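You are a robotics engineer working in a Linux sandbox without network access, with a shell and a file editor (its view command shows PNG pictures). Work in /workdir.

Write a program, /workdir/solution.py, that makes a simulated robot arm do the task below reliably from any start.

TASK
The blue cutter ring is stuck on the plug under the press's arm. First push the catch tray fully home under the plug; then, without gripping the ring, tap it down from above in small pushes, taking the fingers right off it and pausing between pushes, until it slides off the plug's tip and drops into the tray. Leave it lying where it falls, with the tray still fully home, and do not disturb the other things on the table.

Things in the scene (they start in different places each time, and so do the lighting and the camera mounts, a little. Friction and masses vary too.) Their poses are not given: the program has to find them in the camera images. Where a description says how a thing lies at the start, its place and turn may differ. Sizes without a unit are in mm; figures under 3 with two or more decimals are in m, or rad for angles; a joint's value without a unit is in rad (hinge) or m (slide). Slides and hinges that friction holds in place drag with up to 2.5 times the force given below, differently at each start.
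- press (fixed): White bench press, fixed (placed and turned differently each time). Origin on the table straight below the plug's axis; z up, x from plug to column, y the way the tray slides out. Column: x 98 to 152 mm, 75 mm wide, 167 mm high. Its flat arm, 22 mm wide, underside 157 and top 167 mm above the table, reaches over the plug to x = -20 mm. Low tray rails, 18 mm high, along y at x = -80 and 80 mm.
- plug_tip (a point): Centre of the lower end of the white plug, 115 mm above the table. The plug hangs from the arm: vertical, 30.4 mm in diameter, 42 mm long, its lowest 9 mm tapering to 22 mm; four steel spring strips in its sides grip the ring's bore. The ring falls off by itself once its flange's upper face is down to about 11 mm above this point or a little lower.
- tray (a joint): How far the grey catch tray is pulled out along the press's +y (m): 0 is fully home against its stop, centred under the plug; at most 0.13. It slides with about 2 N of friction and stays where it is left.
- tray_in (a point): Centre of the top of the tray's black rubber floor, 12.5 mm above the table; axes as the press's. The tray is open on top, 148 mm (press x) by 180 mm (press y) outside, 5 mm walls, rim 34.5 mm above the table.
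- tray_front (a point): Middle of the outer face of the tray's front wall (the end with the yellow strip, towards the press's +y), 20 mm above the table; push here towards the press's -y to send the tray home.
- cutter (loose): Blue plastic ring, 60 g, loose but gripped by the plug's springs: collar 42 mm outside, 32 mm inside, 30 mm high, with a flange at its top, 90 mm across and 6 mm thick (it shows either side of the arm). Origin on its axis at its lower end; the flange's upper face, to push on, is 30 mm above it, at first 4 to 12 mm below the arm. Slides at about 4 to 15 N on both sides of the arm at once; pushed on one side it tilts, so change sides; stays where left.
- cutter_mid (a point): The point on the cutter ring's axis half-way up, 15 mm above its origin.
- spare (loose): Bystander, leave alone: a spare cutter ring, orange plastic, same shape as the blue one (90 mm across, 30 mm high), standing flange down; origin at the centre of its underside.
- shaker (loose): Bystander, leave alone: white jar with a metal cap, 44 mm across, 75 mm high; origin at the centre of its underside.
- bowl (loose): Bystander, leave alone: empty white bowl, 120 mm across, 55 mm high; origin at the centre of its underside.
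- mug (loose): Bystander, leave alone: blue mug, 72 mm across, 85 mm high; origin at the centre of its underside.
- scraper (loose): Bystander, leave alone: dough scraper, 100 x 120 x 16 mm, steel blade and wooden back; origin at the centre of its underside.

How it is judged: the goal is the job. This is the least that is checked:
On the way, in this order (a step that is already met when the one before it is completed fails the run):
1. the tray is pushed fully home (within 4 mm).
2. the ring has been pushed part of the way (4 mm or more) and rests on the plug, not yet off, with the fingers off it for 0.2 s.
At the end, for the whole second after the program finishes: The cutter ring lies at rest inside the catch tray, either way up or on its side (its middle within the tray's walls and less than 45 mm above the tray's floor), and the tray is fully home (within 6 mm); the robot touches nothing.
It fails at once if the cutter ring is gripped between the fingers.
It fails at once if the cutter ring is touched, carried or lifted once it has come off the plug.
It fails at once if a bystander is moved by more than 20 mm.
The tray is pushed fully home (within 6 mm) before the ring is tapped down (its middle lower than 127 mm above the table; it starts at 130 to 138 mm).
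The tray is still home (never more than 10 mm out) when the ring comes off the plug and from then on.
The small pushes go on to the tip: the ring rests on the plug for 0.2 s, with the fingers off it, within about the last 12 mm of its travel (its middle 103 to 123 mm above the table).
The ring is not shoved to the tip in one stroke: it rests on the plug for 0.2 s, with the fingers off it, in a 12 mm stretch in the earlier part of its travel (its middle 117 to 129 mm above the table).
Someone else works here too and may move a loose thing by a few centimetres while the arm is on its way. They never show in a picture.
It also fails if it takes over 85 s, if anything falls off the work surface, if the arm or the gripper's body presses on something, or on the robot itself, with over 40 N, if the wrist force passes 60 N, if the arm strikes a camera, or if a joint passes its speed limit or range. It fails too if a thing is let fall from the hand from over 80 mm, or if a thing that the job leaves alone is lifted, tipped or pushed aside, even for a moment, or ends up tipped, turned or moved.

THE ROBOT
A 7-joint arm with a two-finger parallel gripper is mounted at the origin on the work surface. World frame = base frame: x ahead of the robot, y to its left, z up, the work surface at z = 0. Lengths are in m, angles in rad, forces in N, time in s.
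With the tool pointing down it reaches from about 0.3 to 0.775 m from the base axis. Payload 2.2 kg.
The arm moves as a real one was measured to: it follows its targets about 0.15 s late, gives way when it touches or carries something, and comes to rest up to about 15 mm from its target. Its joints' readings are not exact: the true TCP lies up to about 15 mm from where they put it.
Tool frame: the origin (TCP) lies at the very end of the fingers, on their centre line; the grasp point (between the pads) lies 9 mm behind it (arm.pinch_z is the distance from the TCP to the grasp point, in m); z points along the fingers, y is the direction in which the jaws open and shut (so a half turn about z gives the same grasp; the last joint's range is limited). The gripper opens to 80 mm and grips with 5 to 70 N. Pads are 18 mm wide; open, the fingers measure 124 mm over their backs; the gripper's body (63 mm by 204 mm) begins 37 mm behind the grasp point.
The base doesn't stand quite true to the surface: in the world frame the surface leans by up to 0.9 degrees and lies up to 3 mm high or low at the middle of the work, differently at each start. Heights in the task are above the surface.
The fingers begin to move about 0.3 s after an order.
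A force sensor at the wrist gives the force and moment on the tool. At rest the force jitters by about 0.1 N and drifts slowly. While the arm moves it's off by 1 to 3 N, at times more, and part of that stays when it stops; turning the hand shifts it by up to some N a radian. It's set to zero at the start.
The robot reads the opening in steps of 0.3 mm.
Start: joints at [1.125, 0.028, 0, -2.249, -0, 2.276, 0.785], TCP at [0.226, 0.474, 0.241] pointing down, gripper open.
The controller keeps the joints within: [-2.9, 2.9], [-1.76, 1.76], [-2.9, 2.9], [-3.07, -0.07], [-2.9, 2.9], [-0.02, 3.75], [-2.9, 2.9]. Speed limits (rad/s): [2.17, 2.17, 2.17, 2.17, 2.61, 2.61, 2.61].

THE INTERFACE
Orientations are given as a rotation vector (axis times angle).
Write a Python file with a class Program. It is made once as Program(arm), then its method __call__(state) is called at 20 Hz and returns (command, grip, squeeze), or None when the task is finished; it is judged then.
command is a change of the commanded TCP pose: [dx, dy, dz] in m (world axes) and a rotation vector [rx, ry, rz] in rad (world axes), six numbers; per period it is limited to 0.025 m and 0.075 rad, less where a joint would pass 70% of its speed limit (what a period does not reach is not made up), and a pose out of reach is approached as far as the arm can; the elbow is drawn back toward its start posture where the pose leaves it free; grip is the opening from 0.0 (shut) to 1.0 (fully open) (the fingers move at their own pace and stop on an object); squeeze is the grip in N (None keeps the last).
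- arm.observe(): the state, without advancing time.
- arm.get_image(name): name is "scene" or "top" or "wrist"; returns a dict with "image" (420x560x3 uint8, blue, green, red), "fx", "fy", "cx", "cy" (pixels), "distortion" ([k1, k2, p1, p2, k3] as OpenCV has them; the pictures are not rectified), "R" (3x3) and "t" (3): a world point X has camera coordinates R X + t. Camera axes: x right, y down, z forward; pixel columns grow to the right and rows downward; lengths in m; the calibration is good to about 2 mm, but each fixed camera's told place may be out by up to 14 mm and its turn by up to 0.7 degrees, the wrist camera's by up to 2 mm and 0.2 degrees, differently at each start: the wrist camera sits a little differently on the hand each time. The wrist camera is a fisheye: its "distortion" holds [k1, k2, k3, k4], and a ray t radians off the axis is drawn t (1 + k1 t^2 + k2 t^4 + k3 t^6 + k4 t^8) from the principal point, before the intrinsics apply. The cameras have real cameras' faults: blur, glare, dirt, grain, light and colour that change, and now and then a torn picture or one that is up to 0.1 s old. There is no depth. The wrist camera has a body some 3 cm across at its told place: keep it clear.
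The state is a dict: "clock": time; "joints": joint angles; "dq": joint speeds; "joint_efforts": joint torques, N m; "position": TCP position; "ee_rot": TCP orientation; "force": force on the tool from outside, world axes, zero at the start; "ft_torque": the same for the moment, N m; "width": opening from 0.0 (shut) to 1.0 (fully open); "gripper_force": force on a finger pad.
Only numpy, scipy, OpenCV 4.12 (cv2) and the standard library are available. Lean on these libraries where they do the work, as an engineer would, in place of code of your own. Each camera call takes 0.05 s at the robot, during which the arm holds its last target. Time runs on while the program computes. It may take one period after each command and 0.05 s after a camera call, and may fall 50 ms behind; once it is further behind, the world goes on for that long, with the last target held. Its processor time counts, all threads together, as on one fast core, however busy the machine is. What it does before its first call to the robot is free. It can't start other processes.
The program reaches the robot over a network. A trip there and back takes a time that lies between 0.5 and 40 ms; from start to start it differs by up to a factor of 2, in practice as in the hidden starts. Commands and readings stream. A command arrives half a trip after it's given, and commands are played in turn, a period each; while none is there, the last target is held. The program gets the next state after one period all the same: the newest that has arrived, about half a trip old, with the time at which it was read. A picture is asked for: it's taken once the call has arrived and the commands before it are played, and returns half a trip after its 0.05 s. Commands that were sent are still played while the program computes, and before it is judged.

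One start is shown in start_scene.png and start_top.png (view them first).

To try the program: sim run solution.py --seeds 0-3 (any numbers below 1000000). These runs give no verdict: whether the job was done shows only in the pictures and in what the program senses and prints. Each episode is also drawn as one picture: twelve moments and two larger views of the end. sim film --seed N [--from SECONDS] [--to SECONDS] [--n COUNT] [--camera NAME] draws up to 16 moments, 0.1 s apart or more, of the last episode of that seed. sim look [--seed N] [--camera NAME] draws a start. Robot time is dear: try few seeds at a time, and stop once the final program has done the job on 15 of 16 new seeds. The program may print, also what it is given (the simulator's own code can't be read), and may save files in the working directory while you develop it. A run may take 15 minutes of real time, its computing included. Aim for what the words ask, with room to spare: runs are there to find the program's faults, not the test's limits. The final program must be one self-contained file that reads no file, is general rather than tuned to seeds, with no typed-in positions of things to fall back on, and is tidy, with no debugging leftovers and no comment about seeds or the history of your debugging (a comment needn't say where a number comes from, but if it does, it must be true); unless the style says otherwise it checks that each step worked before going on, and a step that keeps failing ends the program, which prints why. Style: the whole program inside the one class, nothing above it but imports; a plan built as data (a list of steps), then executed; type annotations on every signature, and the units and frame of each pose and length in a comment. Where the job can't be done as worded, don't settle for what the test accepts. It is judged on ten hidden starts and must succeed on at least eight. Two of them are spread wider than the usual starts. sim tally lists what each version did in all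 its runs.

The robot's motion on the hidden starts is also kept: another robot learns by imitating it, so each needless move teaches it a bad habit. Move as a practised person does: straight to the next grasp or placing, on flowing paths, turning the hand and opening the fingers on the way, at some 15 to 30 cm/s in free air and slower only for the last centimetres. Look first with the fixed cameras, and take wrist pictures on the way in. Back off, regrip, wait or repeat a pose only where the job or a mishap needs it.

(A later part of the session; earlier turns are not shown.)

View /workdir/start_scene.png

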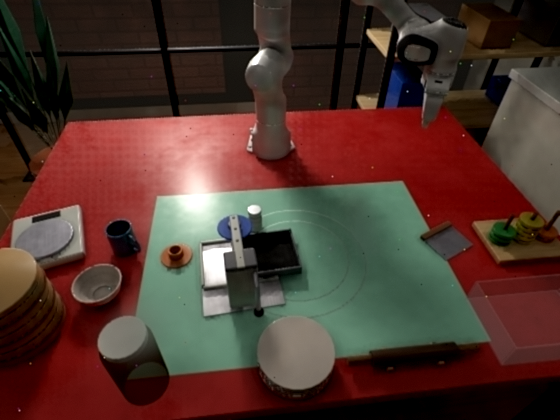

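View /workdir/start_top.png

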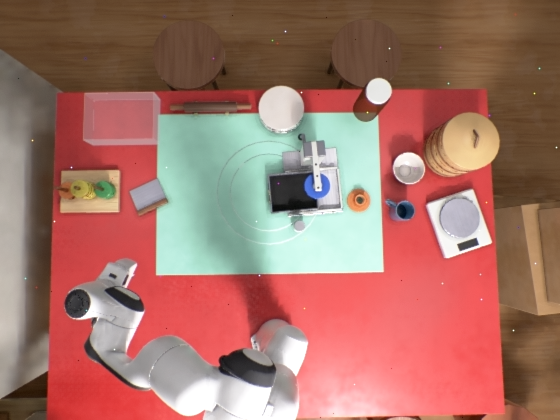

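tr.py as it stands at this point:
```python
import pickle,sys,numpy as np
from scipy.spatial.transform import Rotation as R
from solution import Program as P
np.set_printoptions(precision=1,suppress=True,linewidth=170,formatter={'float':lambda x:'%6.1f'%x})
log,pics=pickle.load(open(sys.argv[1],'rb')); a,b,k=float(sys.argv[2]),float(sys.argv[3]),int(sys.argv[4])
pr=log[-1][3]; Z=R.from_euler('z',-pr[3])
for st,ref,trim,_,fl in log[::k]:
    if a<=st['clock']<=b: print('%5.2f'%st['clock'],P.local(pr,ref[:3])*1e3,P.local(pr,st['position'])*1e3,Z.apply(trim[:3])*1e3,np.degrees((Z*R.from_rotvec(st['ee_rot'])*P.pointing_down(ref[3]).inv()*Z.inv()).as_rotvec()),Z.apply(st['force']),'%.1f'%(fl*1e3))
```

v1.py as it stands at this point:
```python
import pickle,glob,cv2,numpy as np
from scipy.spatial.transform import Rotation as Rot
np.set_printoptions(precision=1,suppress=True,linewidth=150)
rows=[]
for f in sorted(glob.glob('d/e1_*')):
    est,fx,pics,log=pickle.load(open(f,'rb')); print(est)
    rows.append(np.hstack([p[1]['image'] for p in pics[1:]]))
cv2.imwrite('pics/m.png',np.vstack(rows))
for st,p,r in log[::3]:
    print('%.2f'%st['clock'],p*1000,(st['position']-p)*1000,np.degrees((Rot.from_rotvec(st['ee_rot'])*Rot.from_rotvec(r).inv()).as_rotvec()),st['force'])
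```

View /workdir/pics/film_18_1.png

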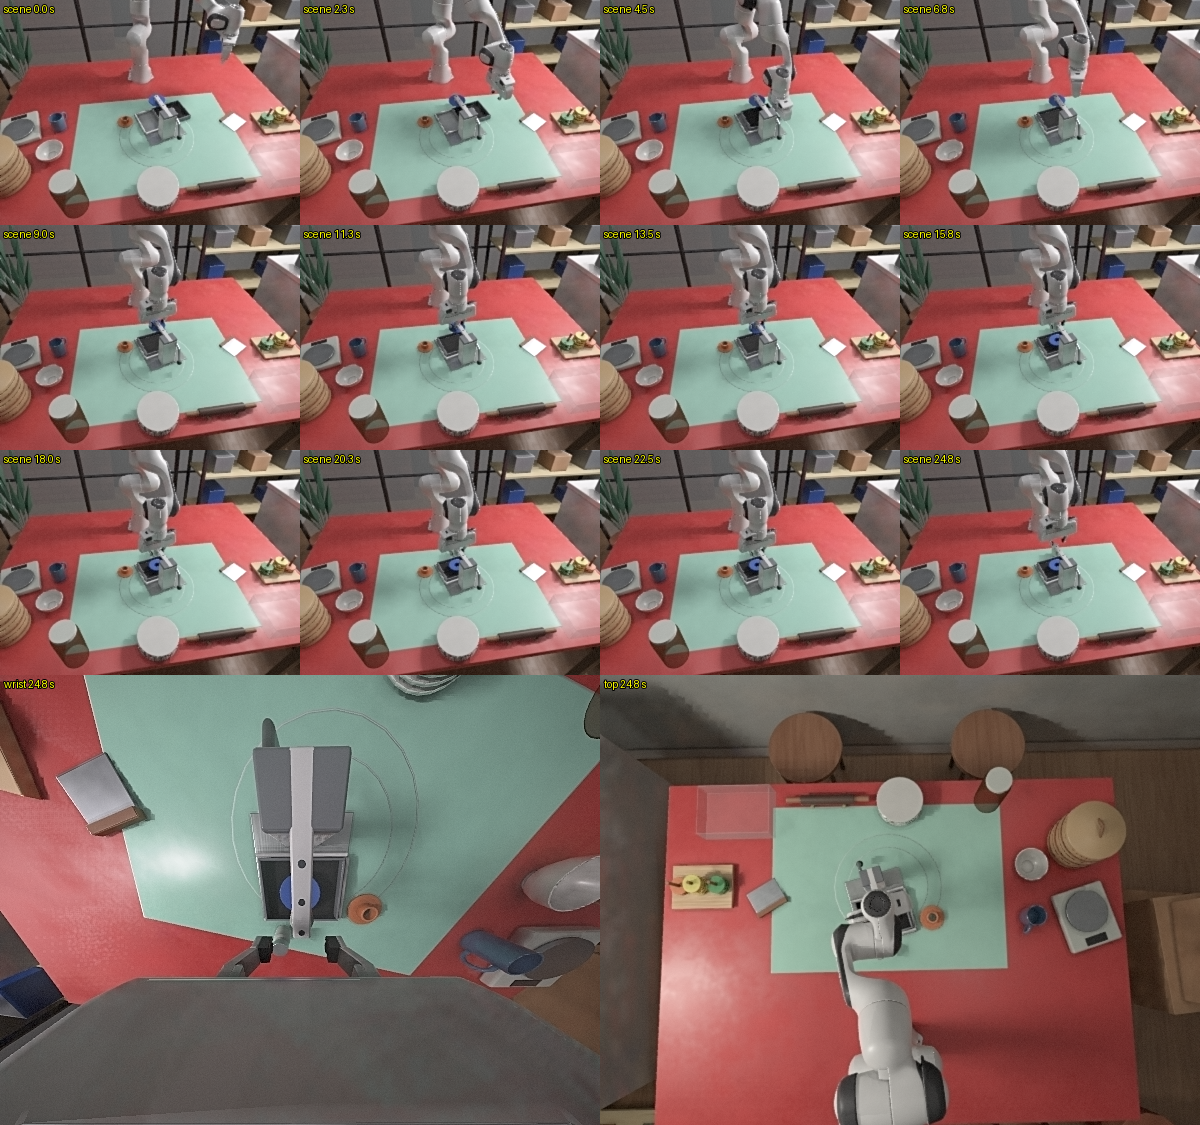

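```bash
cd /workdir; python3 tr.py d/r_1799216026710.pkl 8 19 2; cat > wp.py <<'E'
import pickle,sys,numpy as np,cv2
rows=[]
for f in sys.argv[1:]:
    log,pics=pickle.load(open(f,'rb')); ims=[]
    for n,v,t,*_ in pics:
        if n!='wrist': continue
        im=v['image']; im=np.clip(im*(120/im.mean()),0,255).astype(np.uint8)[140:360,170:390].copy(); cv2.putText(im,'%.1f'%t,(2,14),0,.5,(0,0,255),1); ims.append(im)
    ims=(ims+[0*im]*12)[:12]; rows+=[np.hstack(ims[:6]),np.hstack(ims[6:])] if len(sys.argv)<4 else [np.hstack(ims[:10])]
o=np.vstack(rows); k=1.5 if len(sys.argv)<4 else 1
cv2.imwrite('pics/m.png',cv2.resize(o,None,fx=k,fy=k,interpolation=cv2.INTER_CUBIC))
E
python3 wp.py d/r_1799216026710.pkl d/r_1799216028305.pkl
```

View /workdir/pics/m.png

```text
 8.04 [   1.3    2.8  194.4] [  -3.4    0.1  199.2] [  -5.0   -1.6    3.3] [  -0.7    1.1    2.7] [   0.4   -0.2   -0.1] 149.7
 8.14 [   1.1    2.4  188.9] [  -3.0    0.8  199.1] [  -4.2   -1.2    3.2] [  -0.6    0.9    2.3] [   0.4   -0.4    0.2] 149.7
 8.24 [   0.9    1.9  182.0] [  -2.9    1.1  198.0] [  -3.4   -0.8    3.2] [  -0.6    0.7    1.9] [   0.7   -0.2    0.5] 149.7
 8.34 [   0.6    1.4  174.4] [  -3.8    0.7  195.0] [  -2.6   -0.5    3.1] [  -0.5    0.4    1.5] [   0.5   -0.7    0.9] 149.7
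 8.44 [   0.4    0.9  167.1] [  -4.8   -0.1  189.8] [  -1.7   -0.1    3.0] [  -0.5    0.2    1.3] [   0.1   -0.8    0.4] 149.7
 8.54 [   0.2    0.4  160.8] [  -5.1   -0.9  182.5] [  -0.7    0.3    3.0] [  -0.5    0.0    1.1] [   0.5   -0.3    0.0] 149.7
 8.64 [   0.1    0.1  156.4] [  -4.6   -1.4  174.3] [   0.2    0.8    2.9] [  -0.7   -0.1    1.0] [   0.6   -1.3   -0.2] 149.7
 8.74 [   0.0    0.0  154.7] [  -3.6   -1.6  166.8] [   1.0    1.3    2.8] [  -0.7   -0.1    0.8] [   1.0   -0.2    0.0] 149.7
 8.84 [   0.0    0.0  154.7] [  -2.7   -1.5  160.8] [   1.7    1.7    2.6] [  -0.7   -0.2    0.6] [   0.3   -0.3   -0.6] 149.7
 8.94 [   0.0    0.0  154.7] [  -2.1   -1.3  157.3] [   2.1    2.0    2.1] [  -0.6   -0.2    0.4] [   0.4   -0.7   -0.5] 149.7
 9.04 [   0.0    0.0  154.7] [  -1.8   -1.0  156.7] [   2.5    2.2    1.7] [  -0.4   -0.2    0.3] [   0.4   -0.6    0.4] 149.7
 9.22 [   0.0    0.0  151.7] [  -1.6   -0.6  156.7] [   2.8    2.4    1.6] [  -0.2   -0.3    0.1] [   0.4   -0.5   -0.1] 149.7
 9.32 [   0.0    0.0  148.7] [  -1.6   -0.5  156.6] [   3.1    2.5    1.6] [  -0.1   -0.3    0.0] [   0.5   -0.4    0.2] 149.7
 9.43 [   0.0    0.0  145.7] [  -1.6   -0.4  156.0] [   3.4    2.5    1.6] [  -0.0   -0.2   -0.0] [   0.5   -0.4    0.6] 149.7
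 9.53 [   0.0    0.0  142.7] [  -1.6   -0.2  153.7] [   3.7    2.6    1.5] [   0.0   -0.2   -0.1] [   0.5   -0.3    0.1] 149.7
 9.62 [   0.0    0.0  139.7] [  -1.4   -0.1  150.4] [   4.0    2.6    1.5] [   0.0   -0.2   -0.1] [   0.7   -0.3    2.0] 149.7
 9.72 [   0.0    0.0  136.7] [  -1.3   -0.1  147.7] [   4.3    2.6    1.5] [   0.0   -0.1   -0.1] [  -0.1   -0.5    1.5] 149.7
 9.82 [   0.0    0.0  139.7] [  -1.2   -0.0  145.1] [   4.5    2.6    0.9] [   0.0   -0.1   -0.1] [   0.1   -0.3    1.9] 145.7
 9.93 [   0.0    0.0  145.8] [  -1.1    0.0  142.4] [   4.7    2.6    0.9] [   0.0   -0.0   -0.1] [  -0.2   -0.3    1.5] 145.7
10.03 [   0.0    0.0  150.9] [  -0.9    0.1  141.2] [   4.9    2.6    0.9] [   0.1   -0.0   -0.1] [   0.3   -0.2   -0.8] 145.7
10.12 [   0.0    0.0  151.7] [   1.4    0.4  143.1] [   4.8    2.6    0.9] [   0.1   -0.3   -0.1] [   0.5   -0.0   -0.7] 145.7
10.22 [   0.0    0.0  151.7] [   5.1    1.0  146.4] [   3.9    2.4    1.2] [   0.3   -0.8   -0.1] [   0.1   -0.2    0.3] 145.7
10.32 [   0.0    0.0  151.7] [   6.7    1.4  148.6] [   2.7    2.1    1.9] [   0.3   -1.0   -0.1] [   0.9   -0.3    0.4] 145.7
10.43 [   0.0    0.0  151.7] [   6.8    1.5  149.0] [   1.3    1.8    2.5] [   0.4   -1.1   -0.1] [   0.5   -0.4    0.0] 145.7
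10.53 [   0.0    0.0  151.7] [   6.8    1.7  149.0] [  -0.1    1.5    3.0] [   0.4   -1.0   -0.1] [   0.4   -0.4   -0.0] 145.7
10.62 [   0.0    0.0  150.2] [   6.8    1.8  149.2] [  -1.4    1.2    3.3] [   0.5   -1.1   -0.1] [   0.6   -0.4    0.0] 145.7
10.81 [   0.0    0.0  147.2] [   6.0    1.9  149.9] [  -2.6    0.8    3.4] [   0.5   -0.9   -0.2] [   0.4   -0.6    0.1] 145.7
10.91 [   0.0    0.0  144.2] [   5.5    1.8  150.1] [  -3.7    0.4    3.4] [   0.5   -0.7   -0.2] [   1.1   -0.4    0.1] 145.7
11.01 [   0.0    0.0  141.2] [   3.9    1.6  148.8] [  -4.6    0.1    3.4] [   0.5   -0.5   -0.2] [   0.8   -0.4    0.0] 145.7
11.11 [   0.0    0.0  138.2] [   1.4    1.2  146.6] [  -5.0   -0.1    3.4] [   0.5   -0.2   -0.2] [   0.6   -0.8   -0.2] 145.7
11.21 [   0.0    0.0  135.2] [  -1.1    0.9  144.6] [  -4.9   -0.3    3.3] [   0.5    0.1   -0.2] [   0.2   -0.1   -0.4] 145.7
11.31 [   0.0    0.0  132.2] [  -3.0    0.6  142.8] [  -4.4   -0.5    3.3] [   0.5    0.4   -0.2] [   0.4   -0.7    0.2] 145.7
11.41 [   0.0    0.0  135.3] [  -4.1    0.4  140.7] [  -3.6   -0.5    2.7] [   0.4    0.6   -0.2] [   0.7   -0.6    1.3] 141.7
11.51 [   0.0    0.0  141.6] [  -4.7    0.3  139.0] [  -2.7   -0.6    2.7] [   0.4    0.8   -0.2] [   1.5   -0.1    1.1] 141.7
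11.61 [   0.0    0.0  146.9] [  -4.8    0.2  138.7] [  -1.9   -0.6    2.7] [   0.3    0.8   -0.2] [   0.8   -0.1    0.6] 141.7
11.71 [   0.0    0.0  147.7] [  -3.8    0.2  139.5] [  -1.1   -0.7    2.7] [   0.2    0.7   -0.1] [   0.3   -0.5   -0.3] 141.7
11.81 [   0.0    0.0  147.7] [  -1.0    0.3  142.6] [  -0.8   -0.7    3.0] [   0.1    0.2   -0.1] [   0.5   -0.6    0.0] 141.7
11.91 [   0.0    0.0  147.7] [   0.8    0.4  145.9] [  -0.9   -0.8    3.5] [   0.1   -0.1   -0.1] [   1.1   -0.3    0.6] 141.7
12.01 [   0.0    0.0  147.7] [   1.2    0.4  147.2] [  -1.1   -0.9    3.7] [   0.1   -0.3   -0.0] [   0.6   -0.5   -0.1] 141.7
12.11 [   0.0    0.0  147.7] [   1.3    0.3  147.2] [  -1.4   -1.0    3.8] [   0.1   -0.3   -0.0] [   0.6   -0.4   -0.1] 141.7
12.21 [   0.0    0.0  146.2] [   1.3    0.2  147.2] [  -1.6   -1.0    3.8] [   0.1   -0.3   -0.0] [   0.6   -0.4   -0.0] 141.7
12.39 [   0.0    0.0  143.2] [   1.3    0.2  147.2] [  -1.9   -1.1    3.8] [   0.1   -0.3    0.0] [   0.6   -0.3   -0.1] 141.7
12.49 [   0.0    0.0  140.2] [   1.3    0.2  147.2] [  -2.1   -1.1    3.8] [   0.1   -0.3    0.0] [   0.6   -0.3    0.0] 141.7
12.59 [   0.0    0.0  137.2] [   1.1    0.2  147.1] [  -2.3   -1.1    3.8] [   0.1   -0.3    0.0] [   0.6   -0.2    0.1] 141.7
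12.69 [   0.0    0.0  134.2] [   0.2    0.0  145.9] [  -2.4   -1.2    3.8] [   0.0   -0.1   -0.0] [   0.5   -0.5    0.2] 141.7
12.79 [   0.0    0.0  131.2] [  -1.2   -0.2  143.3] [  -2.3   -1.1    3.8] [  -0.0    0.2   -0.0] [   0.2   -0.2    0.0] 141.7
12.89 [   0.0    0.0  128.2] [  -2.3   -0.5  140.0] [  -1.9   -1.0    3.7] [  -0.1    0.5   -0.0] [   0.5   -0.6   -0.0] 141.7
12.99 [   0.0    0.0  131.3] [  -3.3   -0.6  137.2] [  -1.3   -0.9    3.1] [  -0.1    0.8   -0.0] [   1.9   -0.3    1.6] 137.7
13.09 [   0.0    0.0  137.6] [  -3.8   -0.5  135.7] [  -0.6   -0.8    3.1] [  -0.1    1.0   -0.0] [   1.4    0.2    1.4] 137.7
13.19 [   0.0    0.0  142.9] [  -3.9   -0.4  135.4] [   0.1   -0.8    3.1] [  -0.1    1.0    0.0] [   0.6    0.0    0.4] 137.7
13.29 [   0.0    0.0  143.7] [  -2.9   -0.4  136.2] [   0.7   -0.7    3.1] [  -0.2    0.9    0.0] [   0.4   -0.4   -0.7] 137.7
13.39 [   0.0    0.0  143.7] [  -0.3   -0.2  139.3] [   0.9   -0.6    3.3] [  -0.1    0.5   -0.0] [   1.0   -0.3   -0.1] 137.7
13.49 [   0.0    0.0  143.7] [   1.4    0.0  142.6] [   0.7   -0.6    3.7] [  -0.0    0.1   -0.0] [  -0.1   -0.4    0.0] 137.7
13.59 [   0.0    0.0  143.7] [   1.8    0.1  144.0] [   0.4   -0.6    3.7] [  -0.0   -0.1   -0.0] [   0.7   -0.3    0.0] 137.7
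13.69 [   0.0    0.0  143.7] [   1.8    0.2  144.1] [  -0.0   -0.7    3.6] [  -0.0   -0.1   -0.0] [   0.6   -0.3    0.1] 137.7
13.79 [   0.0    0.0  142.2] [   1.8    0.2  144.1] [  -0.4   -0.7    3.5] [  -0.0   -0.1   -0.0] [   0.6   -0.5   -0.0] 137.7
13.97 [   0.0    0.0  139.2] [   1.8    0.2  144.1] [  -0.7   -0.8    3.5] [   0.0   -0.1   -0.0] [   0.4   -0.4    0.1] 137.7
14.07 [   0.0    0.0  136.2] [   1.8    0.2  144.1] [  -1.1   -0.8    3.5] [   0.0   -0.1   -0.0] [   0.7   -0.3    0.1] 137.7
14.18 [   0.0    0.0  133.2] [   1.0    0.1  143.4] [  -1.3   -0.8    3.5] [  -0.0    0.0   -0.0] [   0.5   -0.1    0.3] 137.7
14.28 [   0.0    0.0  130.2] [  -0.9   -0.2  141.7] [  -1.2   -0.8    3.5] [  -0.0    0.3   -0.0] [   0.6   -0.6    0.1] 137.7
14.38 [   0.0    0.0  127.2] [  -2.7   -0.5  139.4] [  -0.8   -0.7    3.5] [  -0.1    0.6   -0.0] [   0.6   -0.7    0.2] 137.7
14.47 [   0.0    0.0  124.2] [  -3.3   -0.7  136.6] [  -0.2   -0.6    3.4] [  -0.1    0.7   -0.0] [   0.5   -0.4    0.2] 137.7
14.57 [   0.0    0.0  123.5] [  -2.9   -0.6  133.7] [   0.4   -0.5    3.4] [  -0.1    0.6   -0.0] [   0.1   -0.5    1.6] 133.7
14.68 [   0.0    0.0  128.1] [  -2.6   -0.5  131.1] [   0.9   -0.4    2.7] [  -0.1    0.6    0.0] [  -0.0   -0.4    1.0] 133.7
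14.78 [   0.0    0.0  134.4] [  -2.0   -0.5  128.6] [   1.3   -0.3    2.7] [  -0.1    0.4   -0.0] [   0.7   -0.4    0.1] 133.7
14.88 [   0.0    0.0  139.0] [  -1.3   -0.4  128.2] [   1.6   -0.2    2.7] [  -0.1    0.3   -0.0] [   0.5   -0.6   -0.3] 133.7
14.97 [   0.0    0.0  139.7] [   0.1   -0.0  130.4] [   1.6   -0.2    2.7] [  -0.0    0.0    0.0] [   0.2   -0.2   -0.5] 133.7
15.07 [   0.0    0.0  139.7] [   2.2    0.5  135.0] [   1.3   -0.3    3.0] [   0.1   -0.5    0.0] [   0.4   -0.2    0.4] 133.7
15.18 [   0.0    0.0  139.7] [   3.6    0.8  139.0] [   0.6   -0.4    3.4] [   0.2   -0.9    0.0] [   0.4   -0.2    0.5] 133.7
15.28 [   0.0    0.0  139.7] [   4.0    0.9  140.2] [  -0.2   -0.6    3.3] [   0.2   -1.0    0.0] [   0.7   -0.4    0.2] 133.7
15.38 [   0.0    0.0  139.7] [   4.0    0.8  140.1] [  -1.0   -0.7    3.2] [   0.2   -1.0    0.0] [   0.5   -0.5   -0.1] 133.7
15.47 [   0.0    0.0  138.2] [   4.0    0.8  140.2] [  -1.8   -0.9    3.2] [   0.2   -1.0    0.0] [   0.5   -0.5   -0.1] 133.7
15.66 [   0.0    0.0  135.2] [   4.0    0.8  140.1] [  -2.6   -1.0    3.2] [   0.2   -1.0    0.0] [   0.6   -0.4   -0.2] 133.7
15.76 [   0.0    0.0  132.2] [   3.6    0.7  139.8] [  -3.3   -1.2    3.2] [   0.2   -1.0    0.0] [   1.1   -0.2    0.1] 133.7
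15.86 [   0.0    0.0  129.2] [   1.8    0.4  138.4] [  -3.7   -1.3    3.2] [   0.2   -0.8    0.0] [   0.7   -0.2   -0.1] 133.7
15.96 [   0.0    0.0  126.2] [  -0.3    0.0  136.4] [  -3.8   -1.3    3.1] [   0.1   -0.5    0.0] [   0.5   -0.1   -0.1] 133.7
16.06 [   0.0    0.0  123.2] [  -1.9   -0.3  134.1] [  -3.5   -1.3    3.1] [   0.1   -0.2    0.0] [   0.9   -0.4    0.2] 133.7
16.16 [   0.0    0.0  120.2] [  -2.9   -0.5  131.2] [  -3.0   -1.2    3.1] [  -0.0    0.1   -0.0] [   0.6   -0.4    0.1] 133.7
16.26 [   0.0    0.0  123.3] [  -4.1   -0.7  128.0] [  -2.2   -1.0    2.6] [  -0.1    0.4   -0.0] [   0.7   -0.5   -0.1] 129.7
16.36 [   0.0    0.0  129.6] [  -5.2   -1.0  125.0] [  -1.3   -0.9    2.6] [  -0.1    0.7   -0.0] [   0.8   -0.6   -0.3] 129.7
16.46 [   0.0    0.0  134.9] [  -5.4   -1.0  124.1] [  -0.3   -0.7    2.5] [  -0.2    0.8   -0.0] [  -0.1   -0.7   -0.1] 129.7
16.56 [   0.0    0.0  135.7] [  -2.6   -0.5  126.4] [   0.3   -0.6    2.6] [  -0.1    0.5   -0.0] [   0.2   -0.6   -0.5] 129.7
16.66 [   0.0    0.0  135.7] [   1.2    0.3  130.7] [   0.3   -0.6    2.8] [  -0.0   -0.1    0.0] [   0.6   -0.3    0.3] 129.7
16.76 [   0.0    0.0  135.7] [   2.9    0.6  134.0] [  -0.3   -0.7    3.3] [   0.1   -0.4    0.0] [   0.2   -0.2    0.3] 129.7
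16.86 [   0.0    0.0  135.7] [   3.3    0.7  135.0] [  -0.9   -0.8    3.5] [   0.1   -0.6    0.0] [   0.7   -0.4    0.2] 129.7
16.96 [   0.0    0.0  135.7] [   3.3    0.6  135.0] [  -1.6   -1.0    3.6] [   0.1   -0.6    0.0] [   0.6   -0.4   -0.1] 129.7
17.06 [   0.0    0.0  134.2] [   3.3    0.6  135.0] [  -2.2   -1.1    3.7] [   0.1   -0.6    0.0] [   0.6   -0.4   -0.0] 129.7
17.24 [   0.0    0.0  131.2] [   3.2    0.6  135.0] [  -2.9   -1.2    3.7] [   0.1   -0.5    0.0] [   0.6   -0.4    0.0] 129.7
17.34 [   0.0    0.0  128.2] [   3.0    0.5  134.9] [  -3.4   -1.3    3.7] [   0.1   -0.5    0.0] [   0.7   -0.4   -0.1] 129.7
17.44 [   0.0    0.0  125.2] [   2.1    0.4  134.3] [  -3.9   -1.4    3.7] [   0.1   -0.3    0.0] [   0.7   -0.6   -0.2] 129.7
17.54 [   0.0    0.0  122.2] [   0.2   -0.0  132.7] [  -4.0   -1.4    3.7] [   0.0   -0.1    0.0] [   0.5   -0.1   -0.4] 129.7
17.64 [   0.0    0.0  119.2] [  -1.7   -0.4  130.5] [  -3.8   -1.4    3.7] [  -0.0    0.2   -0.0] [   0.6    0.0   -0.2] 129.7
17.74 [   0.0    0.0  116.2] [  -3.0   -0.6  127.8] [  -3.3   -1.2    3.7] [  -0.1    0.5   -0.0] [   0.3   -0.5    0.1] 129.7
17.84 [   0.0    0.0  119.3] [  -4.1   -0.8  124.8] [  -2.5   -1.1    3.1] [  -0.1    0.8   -0.0] [   0.6   -0.1    0.2] 125.7
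17.94 [   0.0    0.0  125.6] [  -4.7   -0.9  122.9] [  -1.6   -0.9    3.0] [  -0.2    1.0   -0.0] [   0.3   -0.5    2.5] 125.7
18.04 [   0.0    0.0  130.9] [  -4.6   -0.9  123.0] [  -0.8   -0.8    3.0] [  -0.2    1.0   -0.0] [   0.6   -0.3    0.1] 125.7
18.14 [   0.0    0.0  131.7] [  -3.5   -0.7  123.9] [  -0.1   -0.6    3.0] [  -0.2    0.8   -0.0] [  -0.1   -0.6   -0.4] 125.7
18.24 [   0.0    0.0  131.7] [  -0.6   -0.1  127.1] [   0.2   -0.6    3.3] [  -0.1    0.4   -0.0] [   0.3   -1.0   -0.4] 125.7
18.34 [   0.0    0.0  131.7] [   1.2    0.3  130.4] [  -0.0   -0.6    3.7] [  -0.0    0.0    0.0] [   0.4   -0.5    0.4] 125.7
18.44 [   0.0    0.0  131.7] [   1.6    0.3  131.7] [  -0.3   -0.7    3.7] [   0.0   -0.1   -0.0] [   0.5   -0.3    0.3] 125.7
18.54 [   0.0    0.0  131.7] [   1.7    0.3  131.8] [  -0.7   -0.7    3.7] [   0.0   -0.1   -0.0] [   0.6   -0.4    0.3] 125.7
18.64 [   0.0    0.0  130.2] [   1.7    0.3  131.8] [  -1.0   -0.8    3.7] [   0.0   -0.1   -0.0] [   0.4   -0.4    0.2] 125.7
18.82 [   0.0    0.0  127.2] [   1.7    0.3  131.8] [  -1.3   -0.9    3.7] [   0.0   -0.1    0.0] [   0.5   -0.4    0.1] 125.7
18.93 [   0.0    0.0  124.2] [   1.7    0.3  131.8] [  -1.6   -0.9    3.7] [   0.0   -0.1   -0.0] [   0.6   -0.4    0.1] 125.7
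```

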